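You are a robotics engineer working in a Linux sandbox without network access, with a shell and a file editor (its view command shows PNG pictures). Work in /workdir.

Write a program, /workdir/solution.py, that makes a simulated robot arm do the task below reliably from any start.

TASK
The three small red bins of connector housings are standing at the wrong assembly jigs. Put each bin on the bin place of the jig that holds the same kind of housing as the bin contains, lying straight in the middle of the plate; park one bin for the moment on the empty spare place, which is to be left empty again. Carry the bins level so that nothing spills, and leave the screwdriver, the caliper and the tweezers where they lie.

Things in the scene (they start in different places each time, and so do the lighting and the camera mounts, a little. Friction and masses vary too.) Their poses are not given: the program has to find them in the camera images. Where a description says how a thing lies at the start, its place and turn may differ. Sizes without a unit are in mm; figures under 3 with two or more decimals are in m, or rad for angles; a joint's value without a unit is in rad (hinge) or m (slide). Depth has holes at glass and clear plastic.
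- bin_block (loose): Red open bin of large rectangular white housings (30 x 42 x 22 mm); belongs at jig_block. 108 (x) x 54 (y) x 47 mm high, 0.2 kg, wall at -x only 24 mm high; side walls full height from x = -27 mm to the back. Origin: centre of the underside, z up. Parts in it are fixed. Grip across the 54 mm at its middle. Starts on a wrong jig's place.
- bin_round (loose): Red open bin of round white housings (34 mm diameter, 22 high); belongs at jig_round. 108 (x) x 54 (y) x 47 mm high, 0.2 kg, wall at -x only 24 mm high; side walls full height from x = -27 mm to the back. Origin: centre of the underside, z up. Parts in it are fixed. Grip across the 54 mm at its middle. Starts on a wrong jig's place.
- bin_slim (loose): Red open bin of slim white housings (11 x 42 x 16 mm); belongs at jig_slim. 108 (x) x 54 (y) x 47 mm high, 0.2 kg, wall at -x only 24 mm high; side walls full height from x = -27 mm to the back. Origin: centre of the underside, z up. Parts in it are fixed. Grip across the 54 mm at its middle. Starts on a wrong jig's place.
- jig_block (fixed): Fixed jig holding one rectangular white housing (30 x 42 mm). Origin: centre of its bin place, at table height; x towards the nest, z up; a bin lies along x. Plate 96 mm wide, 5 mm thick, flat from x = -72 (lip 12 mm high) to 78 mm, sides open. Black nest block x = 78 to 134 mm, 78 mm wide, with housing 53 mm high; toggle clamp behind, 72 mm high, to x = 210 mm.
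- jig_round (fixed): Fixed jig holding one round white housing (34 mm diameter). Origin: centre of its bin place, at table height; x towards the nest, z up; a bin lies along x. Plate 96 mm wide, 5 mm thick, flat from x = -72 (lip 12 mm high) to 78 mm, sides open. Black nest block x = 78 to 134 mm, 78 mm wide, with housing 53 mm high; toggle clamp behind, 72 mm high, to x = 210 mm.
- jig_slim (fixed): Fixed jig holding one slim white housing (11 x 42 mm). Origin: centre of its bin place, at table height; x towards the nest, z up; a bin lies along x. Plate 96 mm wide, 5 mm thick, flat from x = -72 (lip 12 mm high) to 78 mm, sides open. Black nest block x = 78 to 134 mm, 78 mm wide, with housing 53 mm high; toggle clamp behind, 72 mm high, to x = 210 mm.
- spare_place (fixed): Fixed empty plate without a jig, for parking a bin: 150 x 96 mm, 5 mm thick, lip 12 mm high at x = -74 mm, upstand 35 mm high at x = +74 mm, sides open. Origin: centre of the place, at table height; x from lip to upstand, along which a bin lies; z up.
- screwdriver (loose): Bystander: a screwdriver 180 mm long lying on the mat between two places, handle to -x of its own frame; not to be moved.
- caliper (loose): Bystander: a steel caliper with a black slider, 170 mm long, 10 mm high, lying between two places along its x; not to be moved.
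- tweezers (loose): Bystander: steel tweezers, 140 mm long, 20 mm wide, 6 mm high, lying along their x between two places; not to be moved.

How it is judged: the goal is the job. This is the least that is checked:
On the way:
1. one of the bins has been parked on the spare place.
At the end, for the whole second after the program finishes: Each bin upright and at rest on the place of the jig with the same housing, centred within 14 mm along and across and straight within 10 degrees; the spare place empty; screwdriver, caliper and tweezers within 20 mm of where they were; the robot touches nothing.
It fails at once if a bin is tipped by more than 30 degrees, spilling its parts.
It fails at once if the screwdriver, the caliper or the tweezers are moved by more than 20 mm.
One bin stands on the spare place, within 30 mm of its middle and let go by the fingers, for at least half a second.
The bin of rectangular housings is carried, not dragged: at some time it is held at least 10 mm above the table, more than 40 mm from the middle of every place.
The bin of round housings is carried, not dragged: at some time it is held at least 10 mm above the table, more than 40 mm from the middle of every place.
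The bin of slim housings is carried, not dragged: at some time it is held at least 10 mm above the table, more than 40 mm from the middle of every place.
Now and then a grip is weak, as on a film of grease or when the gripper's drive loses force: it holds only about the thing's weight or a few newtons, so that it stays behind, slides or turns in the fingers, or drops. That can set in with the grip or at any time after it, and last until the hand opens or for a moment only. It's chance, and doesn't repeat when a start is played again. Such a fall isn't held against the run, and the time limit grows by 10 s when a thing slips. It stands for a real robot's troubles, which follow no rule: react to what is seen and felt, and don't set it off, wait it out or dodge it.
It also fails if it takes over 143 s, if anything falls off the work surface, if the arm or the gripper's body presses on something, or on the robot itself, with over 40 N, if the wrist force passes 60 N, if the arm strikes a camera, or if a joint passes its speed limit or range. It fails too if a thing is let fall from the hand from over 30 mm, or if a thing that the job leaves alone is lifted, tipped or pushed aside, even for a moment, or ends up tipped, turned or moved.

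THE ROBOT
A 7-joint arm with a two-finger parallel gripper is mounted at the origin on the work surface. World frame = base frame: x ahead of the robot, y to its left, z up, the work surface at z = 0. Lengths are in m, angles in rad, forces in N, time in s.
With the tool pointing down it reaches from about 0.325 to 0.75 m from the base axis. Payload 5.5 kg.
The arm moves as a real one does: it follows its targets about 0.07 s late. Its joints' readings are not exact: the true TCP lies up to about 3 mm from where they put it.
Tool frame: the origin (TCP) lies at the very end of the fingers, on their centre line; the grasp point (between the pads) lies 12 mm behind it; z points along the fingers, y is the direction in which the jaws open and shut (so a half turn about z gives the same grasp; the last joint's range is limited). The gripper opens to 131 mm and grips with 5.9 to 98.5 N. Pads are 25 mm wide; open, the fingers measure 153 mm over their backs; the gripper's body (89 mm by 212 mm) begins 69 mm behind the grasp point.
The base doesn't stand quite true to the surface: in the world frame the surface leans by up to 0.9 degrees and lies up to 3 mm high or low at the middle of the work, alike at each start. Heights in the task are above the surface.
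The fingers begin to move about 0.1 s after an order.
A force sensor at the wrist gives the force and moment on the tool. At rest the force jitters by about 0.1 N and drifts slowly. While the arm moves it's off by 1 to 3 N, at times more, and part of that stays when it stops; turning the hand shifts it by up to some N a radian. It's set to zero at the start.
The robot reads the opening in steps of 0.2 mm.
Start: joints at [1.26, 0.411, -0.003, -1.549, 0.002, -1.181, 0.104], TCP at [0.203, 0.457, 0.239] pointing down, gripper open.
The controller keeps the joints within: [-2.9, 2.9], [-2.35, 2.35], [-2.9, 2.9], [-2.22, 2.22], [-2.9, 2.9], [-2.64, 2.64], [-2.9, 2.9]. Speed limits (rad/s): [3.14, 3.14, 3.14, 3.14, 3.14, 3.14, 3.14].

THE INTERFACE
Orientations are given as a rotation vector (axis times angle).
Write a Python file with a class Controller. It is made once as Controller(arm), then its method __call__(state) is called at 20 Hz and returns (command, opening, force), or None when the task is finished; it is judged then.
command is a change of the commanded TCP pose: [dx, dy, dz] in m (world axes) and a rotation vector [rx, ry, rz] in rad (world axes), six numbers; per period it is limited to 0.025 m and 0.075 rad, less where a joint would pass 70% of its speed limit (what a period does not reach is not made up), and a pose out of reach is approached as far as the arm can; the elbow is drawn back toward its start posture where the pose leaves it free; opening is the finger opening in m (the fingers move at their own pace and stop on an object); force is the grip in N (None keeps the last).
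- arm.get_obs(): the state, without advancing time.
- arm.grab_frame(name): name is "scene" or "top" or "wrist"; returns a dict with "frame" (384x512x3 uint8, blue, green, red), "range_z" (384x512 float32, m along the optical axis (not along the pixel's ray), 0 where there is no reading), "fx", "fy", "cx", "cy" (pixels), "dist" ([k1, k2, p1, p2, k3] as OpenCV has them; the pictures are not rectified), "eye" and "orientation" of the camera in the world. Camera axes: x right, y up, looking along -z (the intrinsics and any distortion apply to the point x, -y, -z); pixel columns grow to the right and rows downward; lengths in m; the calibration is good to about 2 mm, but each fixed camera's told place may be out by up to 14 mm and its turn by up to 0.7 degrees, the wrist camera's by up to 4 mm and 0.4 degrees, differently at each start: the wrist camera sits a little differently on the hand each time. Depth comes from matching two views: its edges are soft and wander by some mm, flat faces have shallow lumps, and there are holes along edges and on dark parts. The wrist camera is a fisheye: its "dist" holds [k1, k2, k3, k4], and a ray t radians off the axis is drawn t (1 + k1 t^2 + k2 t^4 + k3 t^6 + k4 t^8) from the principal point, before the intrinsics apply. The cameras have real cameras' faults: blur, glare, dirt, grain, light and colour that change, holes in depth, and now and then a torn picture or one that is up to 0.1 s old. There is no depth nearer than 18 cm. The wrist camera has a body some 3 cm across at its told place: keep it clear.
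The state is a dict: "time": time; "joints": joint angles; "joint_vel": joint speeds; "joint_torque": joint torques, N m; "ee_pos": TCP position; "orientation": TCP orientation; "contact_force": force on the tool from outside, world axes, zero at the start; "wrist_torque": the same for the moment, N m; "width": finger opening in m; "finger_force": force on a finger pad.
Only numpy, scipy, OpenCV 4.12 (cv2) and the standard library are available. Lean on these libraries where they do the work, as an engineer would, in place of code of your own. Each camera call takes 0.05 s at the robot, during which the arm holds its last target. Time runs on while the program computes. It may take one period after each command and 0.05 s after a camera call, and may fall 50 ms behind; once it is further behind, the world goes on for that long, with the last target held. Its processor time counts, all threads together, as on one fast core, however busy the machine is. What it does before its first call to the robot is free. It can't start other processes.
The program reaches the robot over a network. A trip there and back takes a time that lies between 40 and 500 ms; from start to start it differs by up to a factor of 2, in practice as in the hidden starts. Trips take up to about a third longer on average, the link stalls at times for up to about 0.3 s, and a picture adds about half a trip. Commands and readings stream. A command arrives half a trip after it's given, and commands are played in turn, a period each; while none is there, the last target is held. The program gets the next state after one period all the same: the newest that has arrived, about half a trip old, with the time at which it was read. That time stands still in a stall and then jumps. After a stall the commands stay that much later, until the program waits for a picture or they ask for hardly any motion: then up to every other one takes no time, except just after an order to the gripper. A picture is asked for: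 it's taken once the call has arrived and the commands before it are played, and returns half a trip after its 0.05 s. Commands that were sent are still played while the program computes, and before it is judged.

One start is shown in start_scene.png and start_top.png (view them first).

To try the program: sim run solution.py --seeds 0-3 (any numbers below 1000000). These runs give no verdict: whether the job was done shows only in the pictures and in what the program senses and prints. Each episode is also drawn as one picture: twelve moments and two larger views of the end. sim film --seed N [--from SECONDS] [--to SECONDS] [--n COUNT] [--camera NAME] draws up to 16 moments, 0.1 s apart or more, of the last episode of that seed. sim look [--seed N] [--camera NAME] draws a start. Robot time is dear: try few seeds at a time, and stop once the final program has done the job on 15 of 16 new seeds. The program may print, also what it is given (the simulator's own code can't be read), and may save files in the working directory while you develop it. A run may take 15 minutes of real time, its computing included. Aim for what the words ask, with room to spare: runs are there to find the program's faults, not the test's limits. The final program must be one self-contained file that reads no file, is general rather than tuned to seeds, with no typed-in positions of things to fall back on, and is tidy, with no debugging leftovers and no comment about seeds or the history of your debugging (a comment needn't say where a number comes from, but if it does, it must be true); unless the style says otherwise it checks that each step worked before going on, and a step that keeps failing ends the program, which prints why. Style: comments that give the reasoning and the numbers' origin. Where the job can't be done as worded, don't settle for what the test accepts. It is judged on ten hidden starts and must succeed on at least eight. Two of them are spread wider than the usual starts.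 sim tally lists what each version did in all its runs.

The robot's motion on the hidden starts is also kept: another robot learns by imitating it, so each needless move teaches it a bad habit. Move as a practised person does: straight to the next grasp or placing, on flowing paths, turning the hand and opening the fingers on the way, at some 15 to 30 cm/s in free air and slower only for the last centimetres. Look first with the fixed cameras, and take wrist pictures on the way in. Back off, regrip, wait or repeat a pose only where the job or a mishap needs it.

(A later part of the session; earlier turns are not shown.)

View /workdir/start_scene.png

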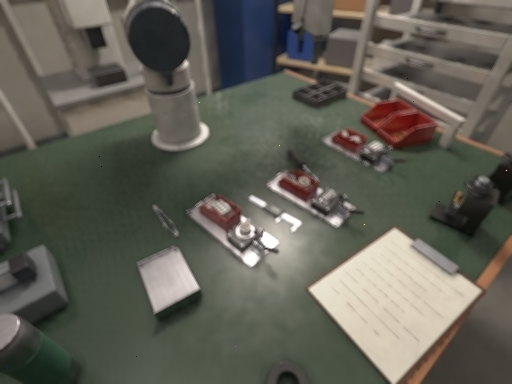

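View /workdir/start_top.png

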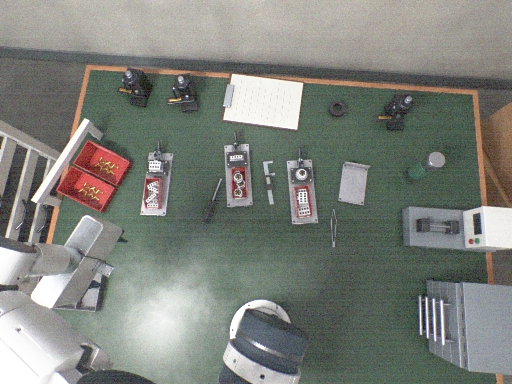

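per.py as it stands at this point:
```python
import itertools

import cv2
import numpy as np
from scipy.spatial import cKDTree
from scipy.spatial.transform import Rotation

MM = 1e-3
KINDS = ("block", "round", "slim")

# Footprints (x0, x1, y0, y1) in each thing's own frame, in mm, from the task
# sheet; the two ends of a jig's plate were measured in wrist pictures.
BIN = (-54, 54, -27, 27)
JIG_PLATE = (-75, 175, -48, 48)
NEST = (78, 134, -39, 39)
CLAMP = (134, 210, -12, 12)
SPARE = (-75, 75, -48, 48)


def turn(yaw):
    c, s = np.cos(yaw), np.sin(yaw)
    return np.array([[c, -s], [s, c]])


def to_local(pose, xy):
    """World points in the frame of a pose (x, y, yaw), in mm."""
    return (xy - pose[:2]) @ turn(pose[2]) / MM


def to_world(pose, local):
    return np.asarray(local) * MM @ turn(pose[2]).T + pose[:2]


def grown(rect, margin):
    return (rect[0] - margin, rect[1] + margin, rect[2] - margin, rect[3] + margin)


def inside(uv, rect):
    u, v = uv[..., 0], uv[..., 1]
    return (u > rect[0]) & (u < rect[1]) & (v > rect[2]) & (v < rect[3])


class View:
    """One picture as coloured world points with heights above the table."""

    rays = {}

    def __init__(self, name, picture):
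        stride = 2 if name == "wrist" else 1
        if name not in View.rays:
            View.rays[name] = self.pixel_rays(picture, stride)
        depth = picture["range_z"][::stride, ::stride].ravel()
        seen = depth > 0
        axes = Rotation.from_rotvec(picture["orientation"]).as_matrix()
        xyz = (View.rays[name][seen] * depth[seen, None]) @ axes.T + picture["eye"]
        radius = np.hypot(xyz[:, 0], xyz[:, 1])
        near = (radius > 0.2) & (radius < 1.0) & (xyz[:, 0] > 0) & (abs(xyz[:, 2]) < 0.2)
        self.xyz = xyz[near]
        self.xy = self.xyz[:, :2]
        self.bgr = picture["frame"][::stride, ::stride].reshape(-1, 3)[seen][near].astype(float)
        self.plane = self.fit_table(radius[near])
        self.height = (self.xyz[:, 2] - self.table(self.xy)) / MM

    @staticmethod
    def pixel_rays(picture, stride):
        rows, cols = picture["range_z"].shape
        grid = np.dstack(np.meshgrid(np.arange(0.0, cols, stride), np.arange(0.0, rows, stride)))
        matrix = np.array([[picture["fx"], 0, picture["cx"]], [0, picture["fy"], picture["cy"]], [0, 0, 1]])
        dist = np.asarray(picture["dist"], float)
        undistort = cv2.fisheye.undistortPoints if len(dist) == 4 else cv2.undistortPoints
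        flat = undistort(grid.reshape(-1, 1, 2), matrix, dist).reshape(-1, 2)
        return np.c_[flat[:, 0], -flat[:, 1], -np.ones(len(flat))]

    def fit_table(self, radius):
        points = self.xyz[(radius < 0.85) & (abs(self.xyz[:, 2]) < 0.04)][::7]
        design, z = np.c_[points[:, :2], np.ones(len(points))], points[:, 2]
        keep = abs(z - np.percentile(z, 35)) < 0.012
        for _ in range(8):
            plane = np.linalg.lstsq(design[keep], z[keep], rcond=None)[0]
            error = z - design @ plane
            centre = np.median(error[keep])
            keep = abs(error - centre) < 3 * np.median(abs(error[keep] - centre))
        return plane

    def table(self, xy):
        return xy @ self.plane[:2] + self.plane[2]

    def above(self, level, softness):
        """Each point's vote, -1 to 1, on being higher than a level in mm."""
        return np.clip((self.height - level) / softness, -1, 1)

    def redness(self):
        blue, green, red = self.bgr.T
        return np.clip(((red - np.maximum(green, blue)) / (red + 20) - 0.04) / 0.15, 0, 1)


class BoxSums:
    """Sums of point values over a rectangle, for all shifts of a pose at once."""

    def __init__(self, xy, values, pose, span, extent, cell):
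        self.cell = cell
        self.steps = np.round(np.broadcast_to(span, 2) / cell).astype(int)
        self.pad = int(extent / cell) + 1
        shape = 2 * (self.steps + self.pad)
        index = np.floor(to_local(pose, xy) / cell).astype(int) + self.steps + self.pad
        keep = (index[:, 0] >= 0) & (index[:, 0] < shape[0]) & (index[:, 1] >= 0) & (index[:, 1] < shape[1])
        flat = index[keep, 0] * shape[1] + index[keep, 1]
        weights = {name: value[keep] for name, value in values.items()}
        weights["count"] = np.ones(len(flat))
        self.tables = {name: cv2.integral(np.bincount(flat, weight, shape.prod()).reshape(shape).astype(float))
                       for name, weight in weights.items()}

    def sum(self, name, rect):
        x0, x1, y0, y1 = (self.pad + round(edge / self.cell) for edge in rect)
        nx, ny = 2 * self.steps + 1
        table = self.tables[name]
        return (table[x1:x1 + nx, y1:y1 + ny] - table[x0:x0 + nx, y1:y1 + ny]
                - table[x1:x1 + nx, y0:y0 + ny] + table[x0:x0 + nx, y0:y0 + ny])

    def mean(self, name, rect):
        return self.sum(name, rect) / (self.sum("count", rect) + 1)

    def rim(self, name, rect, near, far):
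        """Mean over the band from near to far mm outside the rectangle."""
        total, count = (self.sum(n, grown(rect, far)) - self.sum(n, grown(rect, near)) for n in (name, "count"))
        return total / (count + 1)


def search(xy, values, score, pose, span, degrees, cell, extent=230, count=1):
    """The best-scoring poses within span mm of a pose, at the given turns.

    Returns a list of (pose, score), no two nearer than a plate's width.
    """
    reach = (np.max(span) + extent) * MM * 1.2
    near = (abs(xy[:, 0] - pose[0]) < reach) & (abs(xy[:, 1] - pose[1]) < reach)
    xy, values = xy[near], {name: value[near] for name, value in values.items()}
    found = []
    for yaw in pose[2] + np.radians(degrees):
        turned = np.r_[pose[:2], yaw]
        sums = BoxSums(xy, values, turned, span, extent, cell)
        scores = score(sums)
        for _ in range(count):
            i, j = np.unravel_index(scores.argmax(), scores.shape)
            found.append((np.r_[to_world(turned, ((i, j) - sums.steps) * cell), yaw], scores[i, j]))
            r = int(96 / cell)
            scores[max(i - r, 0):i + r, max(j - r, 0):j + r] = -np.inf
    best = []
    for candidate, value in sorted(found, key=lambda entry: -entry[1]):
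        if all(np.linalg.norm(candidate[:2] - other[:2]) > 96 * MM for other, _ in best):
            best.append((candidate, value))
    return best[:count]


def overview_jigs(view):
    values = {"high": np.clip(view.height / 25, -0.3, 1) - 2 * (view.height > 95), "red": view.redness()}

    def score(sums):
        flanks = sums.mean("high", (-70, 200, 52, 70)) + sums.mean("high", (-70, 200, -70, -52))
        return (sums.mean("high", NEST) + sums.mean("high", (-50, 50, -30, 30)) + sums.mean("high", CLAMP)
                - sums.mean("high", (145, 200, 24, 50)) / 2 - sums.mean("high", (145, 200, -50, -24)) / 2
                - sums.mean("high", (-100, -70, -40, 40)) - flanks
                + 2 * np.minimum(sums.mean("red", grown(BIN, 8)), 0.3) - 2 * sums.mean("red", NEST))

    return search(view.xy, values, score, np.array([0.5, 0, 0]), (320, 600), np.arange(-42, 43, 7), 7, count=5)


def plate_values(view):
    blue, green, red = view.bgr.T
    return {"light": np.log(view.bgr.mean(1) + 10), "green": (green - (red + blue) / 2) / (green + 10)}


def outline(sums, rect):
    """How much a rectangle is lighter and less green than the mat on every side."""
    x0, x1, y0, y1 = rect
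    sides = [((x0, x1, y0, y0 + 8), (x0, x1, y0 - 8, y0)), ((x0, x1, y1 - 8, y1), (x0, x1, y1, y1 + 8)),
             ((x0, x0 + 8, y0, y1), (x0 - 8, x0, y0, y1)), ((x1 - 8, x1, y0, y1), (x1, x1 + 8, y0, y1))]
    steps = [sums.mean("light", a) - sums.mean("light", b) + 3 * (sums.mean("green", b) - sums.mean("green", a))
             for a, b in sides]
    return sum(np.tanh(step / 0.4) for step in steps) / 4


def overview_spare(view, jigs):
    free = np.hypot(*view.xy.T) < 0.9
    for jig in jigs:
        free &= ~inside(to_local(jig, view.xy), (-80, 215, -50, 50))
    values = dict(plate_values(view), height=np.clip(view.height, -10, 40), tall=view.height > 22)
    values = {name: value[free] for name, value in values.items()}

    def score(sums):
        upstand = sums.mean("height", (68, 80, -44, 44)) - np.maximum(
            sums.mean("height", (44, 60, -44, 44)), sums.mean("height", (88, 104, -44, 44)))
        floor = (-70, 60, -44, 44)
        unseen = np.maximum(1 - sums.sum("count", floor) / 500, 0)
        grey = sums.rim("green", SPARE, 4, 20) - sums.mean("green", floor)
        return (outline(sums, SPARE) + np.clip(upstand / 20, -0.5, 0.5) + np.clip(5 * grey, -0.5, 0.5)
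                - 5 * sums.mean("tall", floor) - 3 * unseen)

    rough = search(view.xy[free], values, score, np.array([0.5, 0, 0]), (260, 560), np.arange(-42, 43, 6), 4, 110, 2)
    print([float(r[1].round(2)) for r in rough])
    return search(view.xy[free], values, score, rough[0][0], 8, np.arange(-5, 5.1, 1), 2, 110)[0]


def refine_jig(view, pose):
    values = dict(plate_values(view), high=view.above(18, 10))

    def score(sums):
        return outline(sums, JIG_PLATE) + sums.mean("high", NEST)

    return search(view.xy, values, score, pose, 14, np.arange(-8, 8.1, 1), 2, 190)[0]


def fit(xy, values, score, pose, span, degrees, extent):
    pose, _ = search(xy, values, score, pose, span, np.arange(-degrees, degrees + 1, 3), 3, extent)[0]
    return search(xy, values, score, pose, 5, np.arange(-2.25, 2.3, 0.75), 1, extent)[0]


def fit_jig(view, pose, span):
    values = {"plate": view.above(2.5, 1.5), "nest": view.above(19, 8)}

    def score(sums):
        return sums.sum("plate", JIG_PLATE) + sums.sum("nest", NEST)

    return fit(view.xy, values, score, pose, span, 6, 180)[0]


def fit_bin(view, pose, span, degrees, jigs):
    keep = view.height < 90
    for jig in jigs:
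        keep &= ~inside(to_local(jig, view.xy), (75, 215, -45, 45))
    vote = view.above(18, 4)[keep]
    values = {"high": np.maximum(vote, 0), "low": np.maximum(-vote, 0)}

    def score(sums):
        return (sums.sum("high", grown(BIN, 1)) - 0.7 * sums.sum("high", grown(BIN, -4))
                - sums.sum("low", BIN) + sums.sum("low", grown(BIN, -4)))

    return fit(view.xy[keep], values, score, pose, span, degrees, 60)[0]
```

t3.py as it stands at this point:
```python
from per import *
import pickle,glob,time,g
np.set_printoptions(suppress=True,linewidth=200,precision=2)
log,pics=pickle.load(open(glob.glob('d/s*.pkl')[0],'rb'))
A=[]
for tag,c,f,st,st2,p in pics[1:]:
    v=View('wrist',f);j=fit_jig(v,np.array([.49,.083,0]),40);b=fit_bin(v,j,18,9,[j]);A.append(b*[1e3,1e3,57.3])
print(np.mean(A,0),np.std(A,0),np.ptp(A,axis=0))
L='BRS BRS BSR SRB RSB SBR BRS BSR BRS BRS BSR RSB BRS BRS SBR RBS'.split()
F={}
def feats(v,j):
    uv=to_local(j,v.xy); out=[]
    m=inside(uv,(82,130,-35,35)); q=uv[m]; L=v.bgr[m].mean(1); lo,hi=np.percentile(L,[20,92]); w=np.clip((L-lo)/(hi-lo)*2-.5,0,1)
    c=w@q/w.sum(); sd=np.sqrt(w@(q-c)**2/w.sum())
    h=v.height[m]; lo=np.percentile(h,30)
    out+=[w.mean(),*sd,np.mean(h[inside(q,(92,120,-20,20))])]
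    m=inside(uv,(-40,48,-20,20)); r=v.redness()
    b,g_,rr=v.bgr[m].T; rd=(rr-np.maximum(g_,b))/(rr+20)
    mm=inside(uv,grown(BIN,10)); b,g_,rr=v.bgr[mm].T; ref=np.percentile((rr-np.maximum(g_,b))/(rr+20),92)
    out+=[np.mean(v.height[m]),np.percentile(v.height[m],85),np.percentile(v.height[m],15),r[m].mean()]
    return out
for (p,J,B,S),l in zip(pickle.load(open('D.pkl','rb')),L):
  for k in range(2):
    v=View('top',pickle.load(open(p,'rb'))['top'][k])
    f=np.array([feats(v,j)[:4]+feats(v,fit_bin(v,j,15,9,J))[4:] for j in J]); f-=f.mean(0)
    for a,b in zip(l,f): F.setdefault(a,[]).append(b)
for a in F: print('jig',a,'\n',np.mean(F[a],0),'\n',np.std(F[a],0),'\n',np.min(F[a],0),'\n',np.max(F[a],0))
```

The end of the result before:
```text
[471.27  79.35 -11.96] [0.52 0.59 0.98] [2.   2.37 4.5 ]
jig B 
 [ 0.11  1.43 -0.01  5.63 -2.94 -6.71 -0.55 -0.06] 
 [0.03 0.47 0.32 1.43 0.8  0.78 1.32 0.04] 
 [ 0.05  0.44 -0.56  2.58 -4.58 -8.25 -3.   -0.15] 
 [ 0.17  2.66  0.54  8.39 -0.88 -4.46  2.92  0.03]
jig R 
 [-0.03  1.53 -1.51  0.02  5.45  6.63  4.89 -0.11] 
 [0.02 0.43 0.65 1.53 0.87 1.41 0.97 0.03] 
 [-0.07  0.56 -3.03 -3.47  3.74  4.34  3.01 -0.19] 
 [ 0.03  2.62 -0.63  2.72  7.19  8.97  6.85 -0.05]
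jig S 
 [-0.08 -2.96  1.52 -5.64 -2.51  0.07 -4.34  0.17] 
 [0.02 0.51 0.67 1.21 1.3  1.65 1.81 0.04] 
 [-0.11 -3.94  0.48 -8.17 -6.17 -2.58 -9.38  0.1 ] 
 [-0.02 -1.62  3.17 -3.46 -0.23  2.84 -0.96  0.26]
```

```bash
cd /workdir; cat > solution.py <<'E'
"""Put three bins of connector housings at their own jigs, by way of a spare place.

The top camera finds the places and tells the kinds of housing apart. Its pose
may be out by some 25 mm at the table, so each bin and place is measured again
in a wrist picture on the way in. Depth carries the measurements, because glare
can bleach the red of a bin to white. The arm moves by overlapping smooth
strokes, and a picture's correction is one more stroke added to them.

World poses are (x, y, yaw) in m and rad; coordinates within a thing and
heights above the table are in mm.
"""
import itertools
from dataclasses import dataclass

import cv2
import numpy as np
from scipy.spatial import cKDTree
from scipy.spatial.transform import Rotation

MM = 1e-3
PERIOD = 0.05
KINDS = ("block", "round", "slim")

# Footprints (x0, x1, y0, y1) and heights from the task sheet. The ends of a
# jig's plate and the clamp's width were read from wrist pictures.
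BIN = (-54, 54, -27, 27)
JIG_PLATE = (-75, 175, -48, 48)
NEST = (78, 134, -39, 39)
CLAMP = (134, 210, -12, 12)
SPARE = (-75, 75, -48, 48)
UPSTAND = (71, 77, -48, 48)
PLATE_TOP, BIN_TOP, NEST_TOP, CLAMP_TOP, UPSTAND_TOP = 5, 54, 53, 72, 35
TOOL_TOP = 25  # an allowance for the screwdriver's handle, the thickest tool

START_TCP = np.array([0.203, 0.457, 0.239])  # the task sheet's start pose
INNER_RADIUS = 0.36  # paths keep clear of the arm's inner limit of 0.325
LOOK_HEIGHT = 110  # fingertips well over a clamp, and a whole bin in the picture
SEARCH_HEIGHT = 180  # a wider picture, for a bin that may be anywhere nearby
CLEARANCE = 32  # under a carried bin; a bin can slide about this far and be held
GRIP_HEIGHT = 13  # fingertips over the bin's underside: a deep grip, above flat tools
OPENING = 0.084  # 15 mm each side of a bin, and the fingers hardly overhang the plate
GRIP_FORCE = 18  # nine times the weight, yet the bin slides before the wrist sees 60 N
LIGHT_GRIP = 6  # lets the plate push a slipped bin straight
TRAVEL_SPEED, VERTICAL_SPEED, FINE_SPEED, CREEP_SPEED = 0.27, 0.19, 0.12, 0.005
TURN_SPEED = 0.9
BUMP_FORCE = 15  # far above the sensor's 1 to 3 N of error in motion
# A bin counts as placed within half of the 14 mm and 10 degrees allowed.
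PLACE_OFFSET, PLACE_TURN = 7, np.radians(5)
ATTEMPTS = 5

# How each kind differs from the mean of the three in a top picture, with the
# scatter of each feature, as measured on sample pictures. Comparing within one
# picture cancels its exposure and its depth offset.
# A jig's housing: white share of the nest, spread of the white along x, height.
JIG_LOOKS = np.array([[0.11, 1.4, 5.6], [-0.03, 1.5, 0.0], [-0.08, -3.0, -5.6]])
JIG_SCATTER = np.array([0.03, 0.5, 1.5])
# A bin's contents: mean height, height of the pile's top, share of red floor.
BIN_LOOKS = np.array([[5.5, 6.6, -0.11], [-2.5, 0.1, 0.17], [-2.9, -6.7, -0.06]])
BIN_SCATTER = np.array([1.2, 1.5, 0.04])


class Failure(Exception):
    """The job cannot go on."""


class Mishap(Exception):
    """A step went wrong and is worth another try."""


class Dropped(Mishap):
    """The fingers have lost the bin."""


# ---------------------------------------------------------------- geometry

def turn(yaw):
    c, s = np.cos(yaw), np.sin(yaw)
    return np.array([[c, -s], [s, c]])


def to_local(pose, xy):
    return (xy - pose[:2]) @ turn(pose[2]) / MM


def to_world(pose, local):
    return np.asarray(local) * MM @ turn(pose[2]).T + pose[:2]


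def grown(rect, margin):
    return (rect[0] - margin, rect[1] + margin, rect[2] - margin, rect[3] + margin)


def inside(uv, rect):
    u, v = uv[..., 0], uv[..., 1]
    return (u > rect[0]) & (u < rect[1]) & (v > rect[2]) & (v < rect[3])


def corners_and_between(rect):
    """A grid of points over a footprint, fine enough that no bin fits between."""
    return np.array(list(itertools.product(np.linspace(*rect[:2], 4), np.linspace(*rect[2:], 3))))


@dataclass(eq=False)
class Thing:
    """A place or a bin; z is the top of a plate or the underside of a bin."""

    pose: np.ndarray
    z: float
    kind: str = "spare"
    tilt: tuple = (0.0, 0.0)
    seen_close: bool = False

    def rotation(self):
        return Rotation.from_euler("xyz", [*self.tilt, self.pose[2]])

    def origin(self):
        return np.r_[self.pose[:2], self.z]

    def hand_pose(self, offset):
        """(x, y, z, roll, pitch, yaw) of a hand at an offset in mm, square to the thing."""
        return np.r_[self.origin() + self.rotation().apply(np.asarray(offset) * MM), self.tilt, self.pose[2]]


@dataclass(eq=False)
class Bin(Thing):
    place: Thing = None  # where it stands; None after a fall
    shape: np.ndarray = None  # its points, contents included, in its own frame

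    def is_centred_on(self, place):
        return (abs(to_local(place.pose, self.pose[:2])).max() < PLACE_OFFSET
                and abs(self.pose[2] - place.pose[2]) < PLACE_TURN and not any(self.tilt))


# -------------------------------------------------------------- perception

class View:
    """One picture as coloured world points with their heights above the table."""

    rays = {}

    def __init__(self, name, picture):
        # Every other wrist pixel still gives a point each 2 mm.
        stride = 2 if name == "wrist" else 1
        if name not in View.rays:
            View.rays[name] = self.pixel_rays(picture, stride)
        depth = picture["range_z"][::stride, ::stride].ravel()
        seen = depth > 0
        axes = Rotation.from_rotvec(picture["orientation"]).as_matrix()
        xyz = (View.rays[name][seen] * depth[seen, None]) @ axes.T + picture["eye"]
        radius = np.hypot(xyz[:, 0], xyz[:, 1])
        near = (radius > 0.2) & (radius < 1.0) & (xyz[:, 0] > 0) & (abs(xyz[:, 2]) < 0.2)
        self.xyz = xyz[near]
        self.xy = self.xyz[:, :2]
        self.bgr = picture["frame"][::stride, ::stride].reshape(-1, 3)[seen][near].astype(float)
        self.plane = self.fit_table(self.xyz[(radius[near] < 0.85) & (abs(self.xyz[:, 2]) < 0.04)][::7])
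        self.height = (self.xyz[:, 2] - self.table(self.xy)) / MM

    @staticmethod
    def pixel_rays(picture, stride):
        rows, cols = picture["range_z"].shape
        grid = np.dstack(np.meshgrid(np.arange(0.0, cols, stride), np.arange(0.0, rows, stride)))
        matrix = np.array([[picture["fx"], 0, picture["cx"]], [0, picture["fy"], picture["cy"]], [0, 0, 1]])
        dist = np.asarray(picture["dist"], float)
        undistort = cv2.fisheye.undistortPoints if len(dist) == 4 else cv2.undistortPoints
        flat = undistort(grid.reshape(-1, 1, 2), matrix, dist).reshape(-1, 2)
        return np.c_[flat[:, 0], -flat[:, 1], -np.ones(len(flat))]

    @staticmethod
    def fit_table(points):
        """The mat is most of what is seen, so trimming to the bulk leaves its plane."""
        if len(points) < 200:
            raise Mishap("the picture shows no table")
        design, z = np.c_[points[:, :2], np.ones(len(points))], points[:, 2]
        keep = abs(z - np.percentile(z, 35)) < 0.012
        for _ in range(8):
            plane = np.linalg.lstsq(design[keep], z[keep], rcond=None)[0]
            error = z - design @ plane
            centre = np.median(error[keep])
            keep = abs(error - centre) <= 3 * np.median(abs(error[keep] - centre))
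        return plane

    def table(self, xy):
        return xy @ self.plane[:2] + self.plane[2]

    def plate_top(self, pose):
        return self.table(pose[:2]) + PLATE_TOP * MM

    def over(self, pose, rect):
        return inside(to_local(pose, self.xy), rect)

    def above(self, level, softness):
        """Each point's vote, from -1 to 1, on being higher than a level."""
        return np.clip((self.height - level) / softness, -1, 1)

    def redness(self):
        blue, green, red = self.bgr.T
        return np.clip(((red - np.maximum(green, blue)) / (red + 20) - 0.04) / 0.15, 0, 1)

    def shades(self):
        blue, green, red = self.bgr.T
        return {"light": np.log(self.bgr.mean(1) + 10),
                "green": np.maximum(green - (red + blue) / 2, 0) / (green + 10)}


class BoxSums:
    """Sums of point values over a rectangle, for all shifts of a pose at once."""

    def __init__(self, xy, values, pose, span, extent, cell):
        self.cell = cell
        self.steps = np.round(np.broadcast_to(span, 2) / cell).astype(int)
        self.pad = int(extent / cell) + 1
        shape = 2 * (self.steps + self.pad)
        index = np.floor(to_local(pose, xy) / cell).astype(int) + self.steps + self.pad
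        keep = inside(index, (-1, shape[0], -1, shape[1]))
        flat = index[keep, 0] * shape[1] + index[keep, 1]
        weights = {name: value[keep] for name, value in values.items()}
        weights["count"] = np.ones(len(flat))
        self.tables = {name: cv2.integral(np.bincount(flat, weight, shape.prod()).reshape(shape).astype(float))
                       for name, weight in weights.items()}

    def sum(self, name, rect):
        x0, x1, y0, y1 = (self.pad + round(edge / self.cell) for edge in rect)
        nx, ny = 2 * self.steps + 1
        table = self.tables[name]
        return (table[x1:x1 + nx, y1:y1 + ny] - table[x0:x0 + nx, y1:y1 + ny]
                - table[x1:x1 + nx, y0:y0 + ny] + table[x0:x0 + nx, y0:y0 + ny])

    def mean(self, name, rect):
        return self.sum(name, rect) / (self.sum("count", rect) + 1)


def search(xy, values, score, pose, span, degrees, cell, extent, count=1):
    """The best (pose, score) pairs within span of a pose, a plate's width apart.

    Tries the given turns and shifts in steps of cell; the score may use
    rectangles out to extent from the origin.
    """
    near = np.linalg.norm(xy - pose[:2], axis=1) < 1.42 * (np.max(span) + extent) * MM
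    xy, values = xy[near], {name: value[near] for name, value in values.items()}
    apart = SPARE[3] - SPARE[2]
    found = []
    for yaw in pose[2] + np.radians(degrees):
        turned = np.r_[pose[:2], yaw]
        sums = BoxSums(xy, values, turned, span, extent, cell)
        scores = score(sums)
        for _ in range(count):
            i, j = np.unravel_index(scores.argmax(), scores.shape)
            found.append((np.r_[to_world(turned, ((i, j) - sums.steps) * cell), yaw], scores[i, j]))
            r = apart // cell
            scores[max(i - r, 0):i + r, max(j - r, 0):j + r] = -np.inf
    best = []
    for candidate, value in sorted(found, key=lambda entry: -entry[1]):
        if all(np.linalg.norm(candidate[:2] - other[:2]) > apart * MM for other, _ in best):
            best.append((candidate, value))
    return best[:count]


def fit(xy, values, score, pose, span, degrees, extent):
    """The best pose near a guess: first in steps of 3 mm and 3 degrees, then finely."""
    pose = search(xy, values, score, pose, span, np.arange(-degrees, degrees + 1, 3), 3, extent)[0][0]
    return search(xy, values, score, pose, 5, np.arange(-2.25, 2.3, 0.75), 1, extent)[0][0]


def search_workspace(xy, values, score, cell, extent, count):
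    """Search all that the arm can reach ahead of it, for places that face the robot."""
    found = search(xy, values, score, np.array([0.5, 0, 0]), (300, 620), np.arange(-42, 43, 6),
                   cell, extent, count + 3)
    return [entry for entry in found if 0.28 < np.hypot(*entry[0][:2]) < 0.79][:count]


def outline(sums, rect):
    """Near 1 where a rectangle is lighter and less green than the mat on all four sides."""
    x0, x1, y0, y1 = rect
    sides = [((x0, x1, y0, y0 + 8), (x0, x1, y0 - 8, y0)), ((x0, x1, y1 - 8, y1), (x0, x1, y1, y1 + 8)),
             ((x0, x0 + 8, y0, y1), (x0 - 8, x0, y0, y1)), ((x1 - 8, x1, y0, y1), (x1, x1 + 8, y0, y1))]
    steps = [sums.mean("light", a) - sums.mean("light", b) + 3 * (sums.mean("green", b) - sums.mean("green", a))
             for a, b in sides]
    return sum(np.tanh(step / 0.4) for step in steps) / 4


def find_jigs(view):
    """From above a jig is a raised strip of red bin, nest and thin clamp, with low ground around."""
    values = {"high": np.clip(view.height / 25, -0.3, 1) - 2 * (view.height > 95), "red": view.redness()}

    def strip(sums):
        raised = sum(sums.mean("high", rect) for rect in (NEST, CLAMP, (-50, 50, -30, 30)))
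        around = sum(sums.mean("high", rect) for rect in
                     ((-70, 200, 52, 70), (-70, 200, -70, -52), (-100, -70, -40, 40)))
        beside_clamp = sums.mean("high", (145, 200, 24, 50)) + sums.mean("high", (145, 200, -50, -24))
        red = np.minimum(sums.mean("red", grown(BIN, 8)), 0.3) - sums.mean("red", NEST)
        return raised - around - beside_clamp / 2 + 2 * red

    def plate(sums):
        return outline(sums, JIG_PLATE) + sums.mean("high", NEST)

    found = search_workspace(view.xy, values, strip, 7, 230, 3)
    # In sample pictures jigs scored 2.7 or more, and clutter 2.35 at most.
    if len(found) < 3 or found[-1][1] < 2.4:
        raise Mishap("fewer than three jigs with bins are in sight")
    values = dict(view.shades(), high=view.above(18, 10))
    return [search(view.xy, values, plate, pose, 14, np.arange(-8, 9), 2, 190)[0][0] for pose, _ in found]


def find_spare(view, jigs):
    """The spare place is a grey, empty rectangle with a thin ridge at its far end."""
    free = ~np.any([view.over(jig, (-80, 215, -50, 50)) for jig in jigs], axis=0)
    values = dict(view.shades(), height=np.clip(view.height, -10, 40),
                  clutter=np.maximum(view.height > 22, view.redness() > 0.7))
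    xy, values = view.xy[free], {name: value[free] for name, value in values.items()}

    def score(sums):
        floor = (-70, 60, -44, 44)
        ridge = sums.mean("height", (68, 80, -44, 44)) - np.maximum(
            sums.mean("height", (44, 60, -44, 44)), sums.mean("height", (88, 104, -44, 44)))
        grey = 2 * (sums.mean("green", grown(SPARE, 20)) - sums.mean("green", floor))
        unseen = np.maximum(1 - sums.sum("count", floor) / 500, 0)  # in full view it has some 800 points
        return (outline(sums, SPARE) + np.clip(ridge / 20, -0.5, 0.5) + np.clip(5 * grey, -0.5, 0.5)
                - 5 * sums.mean("clutter", floor) - 3 * unseen)

    found = search_workspace(xy, values, score, 4, 110, 1)
    if not found or found[0][1] < 0.8:
        raise Mishap("the spare place is not in sight")
    return search(xy, values, score, found[0][0], 8, np.arange(-5, 6), 2, 110)[0][0]


def identify(view, jigs, bins):
    """The kinds of the jigs and of the bins on them, given that every bin is at a wrong jig."""
    def jig_features(pose):
        local = to_local(pose, view.xy)
        nest = inside(local, grown(NEST, -4))
        light, x = view.bgr[nest].mean(1), local[nest, 0]
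        black, bright = np.percentile(light, [20, 92])
        white = np.clip(2 * (light - black) / (bright - black + 1) - 0.5, 1e-6, 1)
        return white.mean(), np.sqrt(np.cov(x, aweights=white)), view.height[inside(local, (92, 120, -20, 20))].mean()

    def bin_features(pose):
        contents = view.over(pose, (-40, 48, -20, 20))
        heights = view.height[contents]
        return heights.mean(), np.percentile(heights, 85), view.redness()[contents].mean()

    def misfit(features, looks, scatter):
        features = np.array(features) - np.mean(features, axis=0)
        # Capped, so that one feature spoilt by glare or dirt cannot outvote the rest.
        return np.minimum(((features[:, None] - looks) / scatter) ** 2, 16).sum(2)

    jig_cost = misfit([jig_features(pose) for pose in jigs], JIG_LOOKS, JIG_SCATTER)
    bin_cost = misfit([bin_features(pose) for pose in bins], BIN_LOOKS, BIN_SCATTER)
    orders = list(itertools.permutations(range(3)))
    options = sorted((jig_cost[range(3), a].sum() + bin_cost[range(3), b].sum(), a, b)
                     for a in orders for b in orders if all(np.not_equal(a, b)))
    if not options[1][0] - options[0][0] > 12:
        raise Mishap("the kinds of housing cannot be told apart")
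    return [[KINDS[k] for k in order] for order in options[0][1:]]


def fit_jig(view, guess, span):
    values = {"plate": view.above(2.5, 1.5), "nest": view.above(19, 8)}
    pose = fit(view.xy, values, lambda sums: sums.sum("plate", JIG_PLATE) + sums.sum("nest", NEST),
               guess, span, 6, 180)
    nest = view.height[view.over(pose, grown(NEST, -3))]
    if len(nest) < 200 or np.mean(nest > 22) < 0.93:
        raise Mishap("the jig is not where it was expected")
    return pose


def fit_spare(view, guess, span):
    """A carried bin hides most of the plate, so only the position is fitted, not the turn."""
    low = view.height < UPSTAND_TOP + 3
    # Depth smears from the carried bin down to the table; only plate-high points count fully.
    vote = view.above(2.5, 1.5) * np.where(view.height < 9, 1, 0.3)
    pose = search(view.xy[low], {"plate": vote[low]}, lambda sums: sums.sum("plate", SPARE),
                  guess, span, [0], 1, 80)[0][0]
    plate = view.height[view.over(pose, grown(SPARE, -4)) & low]
    if len(plate) < 150 or np.mean(plate > 2.5) < 0.85:
        raise Mishap("the spare place is not where it was expected")
    return pose


def wall_score(sums):
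    """Points pile up along a bin's thin walls, whatever it holds and wherever it is seen from."""
    hollow = grown(BIN, -4)
    return (sums.sum("high", grown(BIN, 1)) - 0.7 * sums.sum("high", hollow)
            - sums.sum("low", BIN) + sums.sum("low", hollow))


def wall_values(view, keep):
    vote = view.above(18, 4)[keep]  # between the plate's lip and the bin's low front wall
    return {"high": np.maximum(vote, 0), "low": np.maximum(-vote, 0)}


def fit_bin(view, guess, span, place):
    """The pose of a bin standing on a place, leaving out the nest or upstand behind it."""
    keep = (view.height < BIN_TOP + 15) & (to_local(place, view.xy)[:, 0] < UPSTAND[0])
    return fit(view.xy[keep], wall_values(view, keep), wall_score, guess, span, 12, 60)


def walls_seen(view, pose, level):
    """The share of the back and side walls along which points higher than a level are seen."""
    spots = ([(53, y) for y in range(-20, 21, 8)]
             + [(x, y) for x in range(0, 45, 8) for y in (-26, 26)])
    high = view.over(pose, grown(BIN, 6)) & (view.height > level) & (view.height < BIN_TOP + 5)
    if not high.any():
        return 0.0
    return np.mean(cKDTree(to_local(pose, view.xy[high])).query(spots)[0] < 4)


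def align(shape, tree, rotation, origin):
    """Trimmed ICP of a shape to a cloud; gives the share of points that then match, and the pose."""
    for _ in range(30):
        distance, nearest = tree.query(rotation.apply(shape) + origin)
        good = distance <= np.percentile(distance, 85)
        source, target = shape[good], tree.data[nearest[good]]
        rotation = Rotation.align_vectors(target - target.mean(0), source - source.mean(0))[0]
        origin = target.mean(0) - rotation.apply(source.mean(0))
    return np.mean(distance < 3 * MM), rotation, origin


def find_fallen_bin(view, item, obstacles):
    """Update a bin that may lie anywhere nearby, turned or propped on something.

    Its walls give candidates among the points that nothing else explains, and
    its own shape, as seen when it was picked up, decides and gives the tilt.
    """
    keep = view.height < 125
    for pose, rect, top in obstacles:
        keep &= ~(view.over(pose, grown(rect, 4)) & (view.height < top + 4))
    values = wall_values(view, keep)
    values["high"] = values["high"] * (1 + view.redness()[keep])
    candidates = search(view.xy[keep], values, wall_score, item.pose, 170, np.arange(-104, 105, 8), 3, 60, 2)
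    shape = item.shape[::max(len(item.shape) // 400, 1)]
    fits = []
    for pose, _ in candidates:
        cloud = keep & (view.height > 2) & view.over(pose, grown(BIN, 30))
        body = cloud & view.over(pose, BIN)
        if body.sum() < 300:
            continue
        origin = np.r_[pose[:2], np.mean(view.xyz[body, 2]) - np.mean(shape[:, 2])]
        tree = cKDTree(view.xyz[cloud])
        # The walls alone hardly tell front from back.
        fits += [align(shape, tree, Rotation.from_euler("z", pose[2] + flip), origin) for flip in (0, np.pi)]
    share, rotation, origin = max(fits, key=lambda entry: entry[0], default=(0, None, None))
    if share < 0.75:
        raise Mishap(f"the {item.kind} bin is not to be seen standing upright")
    roll, pitch, yaw = rotation.as_euler("xyz")
    if np.hypot(roll, pitch) > np.radians(30):
        raise Failure(f"the {item.kind} bin has tipped over")
    item.pose = np.r_[origin[:2], yaw]
    item.z = max(origin[2], view.table(origin[:2]))
    item.tilt = (roll, pitch) if np.hypot(roll, pitch) > np.radians(3.5) else (0.0, 0.0)


def choose_grip(view, item):
    """Offset on the bin and opening for the most ordinary grip with room for both fingers."""
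    local = item.rotation().inv().apply(view.xyz - item.origin()) / MM
    local = local[inside(local, (-50, 50, -70, 70)) & (local[:, 2] < 60)]
    x, y, z = local.T
    for height, along, opening in itertools.product((GRIP_HEIGHT, 20, 27), (0, 14, -12), (OPENING, 0.070)):
        gap = opening / MM / 2
        # A finger is 25 mm wide and 11 mm thick. Smeared depth leaves a few stray points.
        in_the_way = (abs(x - along) < 16) & (abs(y) > gap - 1) & (abs(y) < gap + 15) & (z > height - 3)
        if in_the_way.sum() < 25:
            return np.array([along, 0.0, height]), opening
    raise Mishap(f"there is no room for the fingers beside the {item.kind} bin")


# ------------------------------------------------------------------ motion

def stroke(change, speed, ramp):
    """A change of pose as one step a period, easing in and out over ramp periods."""
    seconds = max(np.linalg.norm(change[:3]) / speed, np.linalg.norm(change[3:]) / TURN_SPEED)
    steady = np.ones(max(int(np.ceil(seconds / PERIOD)), ramp // 2))
    profile = np.convolve(steady, np.sin(np.pi * (np.arange(ramp) + 0.5) / ramp))
    return np.outer(profile / profile.sum(), change)


def vertical(change, speed=VERTICAL_SPEED):
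    return stroke(np.array([0, 0, change, 0, 0, 0]), speed, 8)


def around_base(start, steps):
    """Bow a straight stroke outwards if it would pass inside the arm's reach."""
    path = start[:2] + np.cumsum(steps[:, :2], axis=0)
    radius = np.linalg.norm(path, axis=1)
    nearest = radius.argmin()
    if radius[nearest] >= min(INNER_RADIUS, radius[0], radius[-1]):
        return steps
    progress = np.cumsum(np.linalg.norm(steps[:, :2], axis=1))
    bow = np.sin(np.pi * progress / progress[-1]) * (INNER_RADIUS - radius[nearest])
    steps[:, :2] += np.outer(np.diff(bow, prepend=0), path[nearest] / radius[nearest])
    return steps


class Motion:
    """The commanded hand pose (x, y, z, roll, pitch, yaw) and the steps still to be sent."""

    DOWN = Rotation.from_euler("x", np.pi)

    def __init__(self, state):
        # The first reading lies some mm from the start pose that the controller is holding.
        at_start = np.linalg.norm(state["ee_pos"] - START_TCP) < 0.01
        self.pose = np.r_[START_TCP if at_start else state["ee_pos"], 0, 0, self.angles(state)[2]]
        self.steps = np.zeros((0, 6))

    def angles(self, state):
        return (Rotation.from_rotvec(state["orientation"]) * self.DOWN.inv()).as_euler("xyz")

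    def resync(self, state):
        """What the controller could not follow is not made up; at rest the reading shows it."""
        if np.linalg.norm(state["ee_pos"] - self.pose[:3]) > 2 * MM:
            self.pose = np.r_[state["ee_pos"], self.angles(state)]

    def end(self):
        return self.pose + self.steps.sum(0)

    def add(self, steps, start=0):
        missing = max(start + len(steps) - len(self.steps), 0)
        self.steps = np.vstack([self.steps, np.zeros((missing, 6))])
        self.steps[start:start + len(steps)] += steps

    def stop(self, periods=0):
        """Forget the plan, running out over a few periods."""
        self.steps = self.steps[:1] * np.linspace(1, 0, periods + 2)[1:-1, None] if len(self.steps) else self.steps

    def arch(self, goal, cruise, overlap):
        """Plan up to the cruise height, across and down to the goal, with rounded corners.

        The descent begins overlap periods before the way across ends; returns
        the number of periods until then.
        """
        here = self.end()
        start = 0
        across = goal - here
        across[2] = min(cruise - here[2], 0)
        if cruise > here[2]:
            rise = vertical(cruise - here[2])
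            # Setting off 45 mm under the cruise height, or once 27 mm are won, the slow
            # start of the way across leaves time to get clear of the bin and the nest.
            enough = min(max(cruise - here[2] - 0.045, 0.027), 0.6 * (cruise - here[2]))
            start = int(np.searchsorted(np.cumsum(rise[:, 2]), enough))
            self.add(rise)
        steps = around_base(here, stroke(across, TRAVEL_SPEED, 10))
        self.add(steps, start)
        descent = start + max(len(steps) - overlap, 0)
        if goal[2] < cruise:
            self.add(vertical(goal[2] - cruise), descent)
        return descent

    def correct(self, goal):
        """Blend in a change of goal, or pause the descent if it would be made too late."""
        change = goal - self.end()
        # The first 35 mm over a bin or a nest are for correcting; 8 mm need no room at all.
        room = self.pose[2] - goal[2] - 0.055
        if np.linalg.norm(change[:2]) < max(8 * MM, room / 3) and abs(change[5]) < np.radians(8):
            self.add(stroke(change, FINE_SPEED, 5))
        else:
            self.stop()
            self.arch(goal, self.pose[2], 4)

    def advance(self):
        step = self.steps[0] if len(self.steps) else np.zeros(6)
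        self.steps = self.steps[1:]
        before = Rotation.from_euler("xyz", self.pose[3:])
        self.pose = self.pose + step
        return np.r_[step[:3], (Rotation.from_euler("xyz", self.pose[3:]) * before.inv()).as_rotvec()]


# --------------------------------------------------------------------- job

class Controller:
    """The job is one generator that yields a command each period."""

    def __init__(self, arm):
        self.arm = arm
        self.job = self.run()
        self.state = self.motion = None
        self.opening, self.force = OPENING, GRIP_FORCE
        self.holding = False
        self.jigs, self.bins, self.spare = [], [], None
        # How far to the side of the fingers' middle the wrist camera shows a bin held in them.
        self.camera_offsets = []

    def __call__(self, state):
        self.state = state
        if self.motion is None:
            self.motion = Motion(state)
        command = next(self.job, None)
        return None if command is None else (command, self.opening, self.force)

    def report(self, text):
        print(f"{self.state['time']:5.1f} s  {text}")

    def run(self):
        try:
            self.survey()
            for item, place in self.plan():
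                yield from self.transfer(item, place)
            # A falling bin may have knocked one that was already done.
            for item in self.bins:
                if not item.is_centred_on(self.home(item)):
                    yield from self.transfer(item, self.home(item))
            self.report("done: every bin is at its own jig and the spare place is empty")
        except Failure as failure:
            self.report(f"giving up: {failure}")
        self.motion.stop()
        self.motion.add(vertical(max(LOOK_HEIGHT * MM - self.motion.pose[2], 0)))
        while len(self.motion.steps):
            yield self.motion.advance()

    # ---- looking

    def picture(self, name):
        return View(name, self.arm.grab_frame(name))

    def survey(self):
        for _ in range(ATTEMPTS):
            try:
                view = self.picture("top")
                jigs = find_jigs(view)
                spare = find_spare(view, jigs)
                bins = [fit_bin(view, jig, 12, jig) for jig in jigs]
                jig_kinds, bin_kinds = identify(view, jigs, bins)
                break
            except Mishap as mishap:
                self.report(mishap)
        else:
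            raise Failure("the top camera does not show the scene well enough")
        self.spare = Thing(spare, view.plate_top(spare))
        self.jigs = [Thing(pose, view.plate_top(pose), kind) for pose, kind in zip(jigs, jig_kinds)]
        self.bins = [Bin(pose, jig.z, kind, place=jig) for pose, kind, jig in zip(bins, bin_kinds, self.jigs)]
        self.report(", ".join(f"{item.kind} bin at {item.place.kind} jig" for item in self.bins))

    def measure_place(self, view, place):
        """Fit a place in a wrist picture, and let those not yet seen so close share its correction."""
        span = 24 if any(jig.seen_close for jig in self.jigs) else 42
        pose = (fit_spare if place is self.spare else fit_jig)(view, place.pose, span)
        shift = pose[:2] - place.pose[:2]
        if not place.seen_close:
            for thing in [self.spare] + self.jigs + self.bins:
                if not thing.seen_close:
                    thing.pose = thing.pose + np.r_[shift, 0]
                    thing.z = view.plate_top(thing.pose)
        place.pose, place.z, place.seen_close = pose, view.plate_top(pose), True

    def measure_bin(self, view, item):
        if item.place is not None:
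            self.measure_place(view, item.place)
            pose = fit_bin(view, item.pose, 21, item.place.pose)
            if walls_seen(view, pose, 30) > 0.7:
                item.pose, item.z, item.tilt, item.seen_close = pose, item.place.z, (0.0, 0.0), True
                body = view.over(pose, grown(BIN, 1)) & (view.height > 7) & (view.height < BIN_TOP + 5)
                item.shape = item.rotation().inv().apply(view.xyz[body] - item.origin())
                return
            if item.shape is None:
                raise Mishap(f"the {item.kind} bin is not where it was expected")
        for other in self.bins:
            if other is not item and other.place is not None:
                pose = fit_bin(view, other.pose, 30, other.place.pose)
                if walls_seen(view, pose, 30) > 0.7:
                    other.pose = pose
        find_fallen_bin(view, item, self.obstacles(item))

    # ---- planning

    def home(self, item):
        return next(jig for jig in self.jigs if jig.kind == item.kind)

    def plan(self):
        """Park one bin, fill each jig as it comes free, and take the order with the shortest way."""
        def moves(first):
            by_kind = {item.kind: item for item in self.bins}
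            second = by_kind[first.place.kind]
            third = by_kind[second.place.kind]
            return [(first, self.spare)] + [(item, self.home(item)) for item in (second, third, first)]

        def length(order):
            sources = [item.place for item, _ in order[:3]] + [self.spare]
            stops = [self.motion.pose[:2]]
            for source, (_, place) in zip(sources, order):
                stops += [source.pose[:2], place.pose[:2]]
            return np.linalg.norm(np.diff(stops, axis=0), axis=1).sum()

        return min(map(moves, self.bins), key=length)

    def obstacles(self, item):
        """(pose, footprint, height) of everything that stands up, but for one bin."""
        return ([(jig.pose, NEST, NEST_TOP) for jig in self.jigs]
                + [(jig.pose, CLAMP, CLAMP_TOP) for jig in self.jigs]
                + [(self.spare.pose, UPSTAND, UPSTAND_TOP)]
                + [(other.pose, BIN, BIN_TOP) for other in self.bins if other is not item])

    def carrying_height(self, item, place):
        """World z for the bin's underside: no higher than what lies on the way calls for."""
        floor = max(item.z, place.z)
        if np.linalg.norm(place.pose[:2] - item.pose[:2]) < 30 * MM:
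            return floor + 18 * MM  # only setting it right: over the lip is enough
        way = np.linspace(item.pose, place.pose, 40)
        tops = [TOOL_TOP]
        for pose, rect, top in self.obstacles(item):
            points = to_world(pose, corners_and_between(rect))
            if any(inside(to_local(spot, points), grown(BIN, 8)).any() for spot in way):
                tops.append(top)
        return floor + (max(tops) - PLATE_TOP + CLEARANCE) * MM

    def hand_pose(self, thing, grip):
        side = np.median(self.camera_offsets) if self.camera_offsets else 0
        return thing.hand_pose(grip - [0, side, 0])

    # ---- moving

    def tick(self):
        """Send one step, then check the reading for a lost bin."""
        yield self.motion.advance()
        if self.holding and self.state["width"] < 0.048:
            raise Dropped("the bin has slipped out of the fingers")

    def play(self, periods=None):
        """Follow the plan through free air, for a number of periods or to its end."""
        for _ in range(len(self.motion.steps) if periods is None else periods):
            yield from self.tick()
            if np.linalg.norm(self.state["contact_force"]) > BUMP_FORCE:
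                self.motion.stop()
                raise Mishap("the hand has met something in its way")

    def wait_for(self, condition, periods):
        for _ in range(periods):
            if condition():
                return True
            yield from self.tick()
        return condition()

    def transfer(self, item, place):
        """Bring a bin to the middle of a place, starting again from where a mishap leaves it."""
        delivered = False
        for attempt in range(ATTEMPTS):
            try:
                view = yield from self.approach(item, attempt)
                if (delivered or attempt) and item.is_centred_on(place):
                    self.motion.stop(3)
                    item.place = place
                    break
                delivered = False
                grip = yield from self.grasp(view, item)
                as_expected = yield from self.deliver(item, place, grip)
                delivered = True
                if (yield from self.release(item, place, as_expected)):
                    break
                self.report(f"the {item.kind} bin may not lie right; looking again")
            except Mishap as mishap:
                self.report(mishap)
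                yield from self.recover(item, mishap)
        else:
            raise Failure(f"the {item.kind} bin could not be put down in {ATTEMPTS} attempts")
        along, across = to_local(place.pose, item.pose[:2])
        self.report(f"{item.kind} bin on the {place.kind} place, off by {along:.0f} mm along, "
                    f"{across:.0f} mm across, {np.degrees(item.pose[2] - place.pose[2]):.0f} degrees")

    def approach(self, item, attempt):
        """Head for a bin and measure it in a picture taken just as the descent begins."""
        # The first approach and those after a mishap need a wider picture and more room to correct.
        unsure = item.place is None or not any(jig.seen_close for jig in self.jigs)
        cruise = item.z + ((SEARCH_HEIGHT if unsure else LOOK_HEIGHT) - PLATE_TOP) * MM
        goal = self.hand_pose(item, np.array([0, 0, GRIP_HEIGHT]))
        if attempt:
            goal[2:5] = cruise, 0, 0
            self.motion.arch(goal, cruise, 0)
            yield from self.play()
        else:
            yield from self.play(self.motion.arch(goal, cruise, 6) + 3)
        view = self.picture("wrist")
        self.measure_bin(view, item)
        return view

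    def grasp(self, view, item):
        grip, self.opening = choose_grip(view, item)
        goal = self.hand_pose(item, grip)
        if len(self.motion.steps):
            self.motion.correct(goal)
        else:
            self.motion.arch(goal, self.motion.pose[2], 6)
        yield from self.play()

        def arrived():
            error = self.state["ee_pos"] - goal[:3]
            return np.linalg.norm(error[:2]) < 5 * MM and abs(error[2]) < 8 * MM

        if not (yield from self.wait_for(arrived, 14)):
            self.motion.resync(self.state)
            raise Mishap("the hand has not reached the bin")

        def gripped():
            return abs(self.state["width"] - 0.054) < 4 * MM and self.state["finger_force"] > GRIP_FORCE / 2

        self.opening, self.force = 0.0, GRIP_FORCE
        if not (yield from self.wait_for(gripped, 24)):
            raise Mishap("the fingers have no firm hold of the bin")
        self.holding = True
        return grip

    def deliver(self, item, place, grip):
        """Carry a bin level and lower it onto a plate; true if it touched when it should."""
        goal = self.hand_pose(place, grip)
        cruise = self.carrying_height(item, place) + grip[2] * MM
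        descent = self.motion.arch(goal, cruise, 7 if place.seen_close else 5)
        yield from self.play(descent)
        if not place.seen_close:
            yield from self.play(2)
            for attempt in range(ATTEMPTS):
                try:
                    self.measure_place(self.picture("wrist"), place)
                    break
                except Mishap as mishap:
                    self.report(mishap)
            else:
                raise Failure("the place for the bin cannot be found")
            goal = self.hand_pose(place, grip)
            self.motion.correct(goal)

        # The arm yields about 1 mm in 6 N and a touch is felt some 0.2 s late, so the
        # descent ends at the plate and only a creep makes sure of the touch.
        creep = np.tile([0, 0, -CREEP_SPEED * PERIOD, 0, 0, 0], (28, 1))
        self.motion.add(creep, len(self.motion.steps) - 3)
        hanging = [self.state["contact_force"][2]]
        while len(self.motion.steps):
            yield from self.tick()
            gap, push = self.state["ee_pos"][2] - goal[2], self.state["contact_force"][2]
            if push - np.median(hanging) > (4 if gap < 3 * MM else 7):
                break
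            if gap > 3 * MM:
                hanging.append(push)
        else:
            self.report("no touch was felt at the plate")
            return False
        self.motion.stop()
        if gap < 4 * MM:
            return True
        self.report(f"the bin has touched {gap / MM:.0f} mm early, so it has moved in the fingers")
        self.force = LIGHT_GRIP
        self.motion.add(vertical(goal[2] - self.motion.pose[2], 0.04))
        yield from self.wait_for(lambda: not len(self.motion.steps) or self.state["contact_force"][2] > 40, 40)
        self.motion.stop()
        return False

    def release(self, item, place, as_expected):
        """Let go; true if a picture, taken while the fingers open, shows the bin in its place."""
        self.holding, self.opening = False, OPENING
        item.pose, item.z, item.tilt, item.place = place.pose.copy(), place.z, (0.0, 0.0), place
        for _ in range(2):
            yield from self.tick()
        view = self.picture("wrist")
        hand = self.state["ee_pos"][:2]
        yield from self.let_go()
        pose = fit_bin(view, item.pose, 15, place.pose)
        # So near the camera only the lower part of the walls has depth.
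        if not as_expected or walls_seen(view, pose, 12) < 0.6:
            return False
        item.pose = pose
        self.camera_offsets.append(np.clip(-to_local(pose, hand)[1], -7, 7))
        return item.is_centred_on(place)

    def let_go(self):
        self.holding, self.opening, self.force = False, max(self.opening, OPENING), GRIP_FORCE
        if not (yield from self.wait_for(lambda: self.state["width"] > 0.060, 40)):
            raise Failure("the fingers do not open")

    def recover(self, item, mishap):
        """Come to rest with an open hand, noting where the bin is likely to be."""
        if isinstance(mishap, Dropped):
            if np.linalg.norm(self.state["ee_pos"][:2] - item.pose[:2]) > 10 * MM:
                item.place = None
            item.pose = np.r_[self.state["ee_pos"][:2], self.motion.pose[5]]
            self.holding, self.opening = False, OPENING
        self.motion.stop(5)
        yield from self.wait_for(lambda: not len(self.motion.steps), 6)
        yield from self.let_go()
E
cat > devtail.py <<'E'

import pickle, os, time
_C = Controller
class Controller(_C):
    def __init__(s, arm):
        super().__init__(arm); s.log=[]; s.pics=[]
    def picture(s, name):
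        f=s.arm.grab_frame(name); s.pics.append((s.state['time'],name,f,s.motion.pose.copy())); return View(name,f)
    def __call__(s, st):
        t=time.process_time()
        try: r=super().__call__(st)
        except Exception:
            import traceback; traceback.print_exc(); r=None
        s.log.append((st,s.motion.pose.copy(),s.opening,s.holding,time.process_time()-t))
        if r is None:
            print('file',os.getpid(),'offs',np.round(s.camera_offsets,1),'cpu',[round(l[4],2) for l in s.log if l[4]>.02])
            pickle.dump((s.log,s.pics,[(t.kind,t.pose,t.z) for t in s.jigs+[s.spare] if t]),open('d/r%d.pkl'%os.getpid(),'wb'))
        return r
E
cat > t4.py <<'E'
import solution as S,pickle,glob,time,numpy as np
L='BRS BRS BSR SRB RSB SBR BRS BSR BRS BRS BSR RSB BRS BRS SBR RBS'.split()
sw=S.search_workspace
def sw2(xy,values,score,cell,extent,count):
    r=sw(xy,values,score,cell,extent,count+1);print([round(float(a[1]),2) for a in r],end=' ');return r[:count]
S.search_workspace=sw2
for (p,J,B,Sp),l in zip(pickle.load(open('D.pkl','rb')),L):
  for k in range(2):
    t=time.process_time()
    v=S.View('top',pickle.load(open(p,'rb'))['top'][k]);jigs=S.find_jigs(v);sp=S.find_spare(v,jigs);bins=[S.fit_bin(v,j,12,j) for j in jigs]
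    a,b=S.identify(v,jigs,bins)
    ok=all(l[np.argmin([np.linalg.norm(j[:2]-q[:2]) for q in J])]==x[0].upper() for j,x in zip(jigs,a))
    print(ok,a[0],b[0],sp.round(3),round(time.process_time()-t,2))
E
python3 t4.py
```

```text
[3.16, 3.14, 3.05, 1.88] [1.38] True block slim [0.433 0.333 0.14 ] 0.67
[3.2, 3.1, 2.98, 1.93] [1.35] True slim round [0.435 0.333 0.157] 0.66
[3.01, 3.01, 2.99, 2.02] [1.77, 0.75] True block slim [0.42  0.28  0.017] 0.69
[3.04, 3.0, 2.99, 1.89] [1.69, 0.91] True round block [0.42  0.28  0.052] 0.67
[3.01, 2.99, 2.92, 1.95] [1.63, 0.63] True slim round [ 0.568 -0.408 -0.035] 0.68
[3.01, 2.92, 2.92, 2.16] [1.63, 0.62] True block slim [ 0.568 -0.408 -0.052] 0.65
[3.07, 2.99, 2.9, 1.95] [1.67, 0.83] True round block [ 0.524  0.001 -0.07 ] 0.65
[3.08, 3.07, 2.94, 2.14] [1.69, 0.92] True round block [ 0.522  0.002 -0.122] 0.66
[2.98, 2.97, 2.9, 1.98] [1.84, 0.87] True round block [0.538 0.253 0.087] 0.64
[2.97, 2.91, 2.9, 1.93] [1.74, 0.91] True slim round [0.536 0.253 0.157] 0.66
[3.24, 3.02, 2.98, 2.22] [1.91] True slim round [ 0.418 -0.406  0.035] 0.66
[3.22, 3.12, 2.96, 2.02] [1.89] True block slim [ 0.418 -0.406  0.017] 0.68
[3.18, 2.91, 2.9, 2.03] [1.84, 0.63] True block slim [ 0.64   0.084 -0.087] 0.63
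[3.22, 2.97, 2.93, 2.01] [1.88, 0.68] True block slim [ 0.64   0.084 -0.087] 0.66
[3.14, 3.06, 2.75, 2.18] [1.81, 0.64] True block slim [0.555 0.016 0.122] 0.63
[3.09, 3.04, 2.84, 2.11] [1.81, 0.75] True slim round [0.555 0.016 0.07 ] 0.61
[3.14, 3.05, 2.85, 1.99] [1.78, 0.71] True block slim [0.392 0.394 0.017] 0.65
[3.04, 3.0, 2.91, 1.96] [1.84, 0.68] True block slim [ 0.39   0.392 -0.017] 0.68
[3.18, 3.02, 3.02, 1.8] [1.88, 0.76] True block slim [ 0.48  -0.036  0.052] 0.71
[3.26, 3.1, 2.91, 1.97] [1.84, 0.8] True block slim [ 0.477 -0.035  0.087] 0.67
[3.04, 3.0, 2.94, 1.95] [1.78] True block slim [ 0.614 -0.374  0.087] 0.65
[3.06, 3.06, 2.94, 1.93] [1.78] True round block [ 0.612 -0.374  0.07 ] 0.62
[3.04, 2.83, 2.81, 1.91] [1.41, 0.75] True round block [ 0.486 -0.283  0.087] 0.65
[3.04, 2.98, 2.85, 2.08] [1.45, 0.66] True round block [ 0.486 -0.283  0.087] 0.65
[3.26, 2.94, 2.87, 1.97] [1.86] True block slim [ 0.526  0.092 -0.017] 0.65
[3.22, 3.01, 2.87, 1.95] [1.89, 0.71] True block slim [ 0.526  0.092 -0.017] 0.66
[3.02, 2.97, 2.91, 1.96] [1.65, 0.71] True block slim [ 0.582 -0.328 -0.052] 0.62
[3.04, 2.89, 2.84, 2.24] [1.68, 0.7] True block slim [ 0.58  -0.326 -0.035] 0.63
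[3.06, 3.04, 2.98, 1.87] [1.36, 0.7] True block slim [ 0.562 -0.342 -0.035] 0.66
[3.08, 3.07, 2.94, 1.85] [1.35] True round block [ 0.562 -0.342  0.   ] 0.68
[3.07, 3.02, 2.93, 1.92] [1.07, 0.68] True round block [ 0.521 -0.299  0.105] 0.66
[3.07, 3.04, 3.0, 2.0] [1.05, 0.74] True round block [ 0.521 -0.299  0.087] 0.68
```

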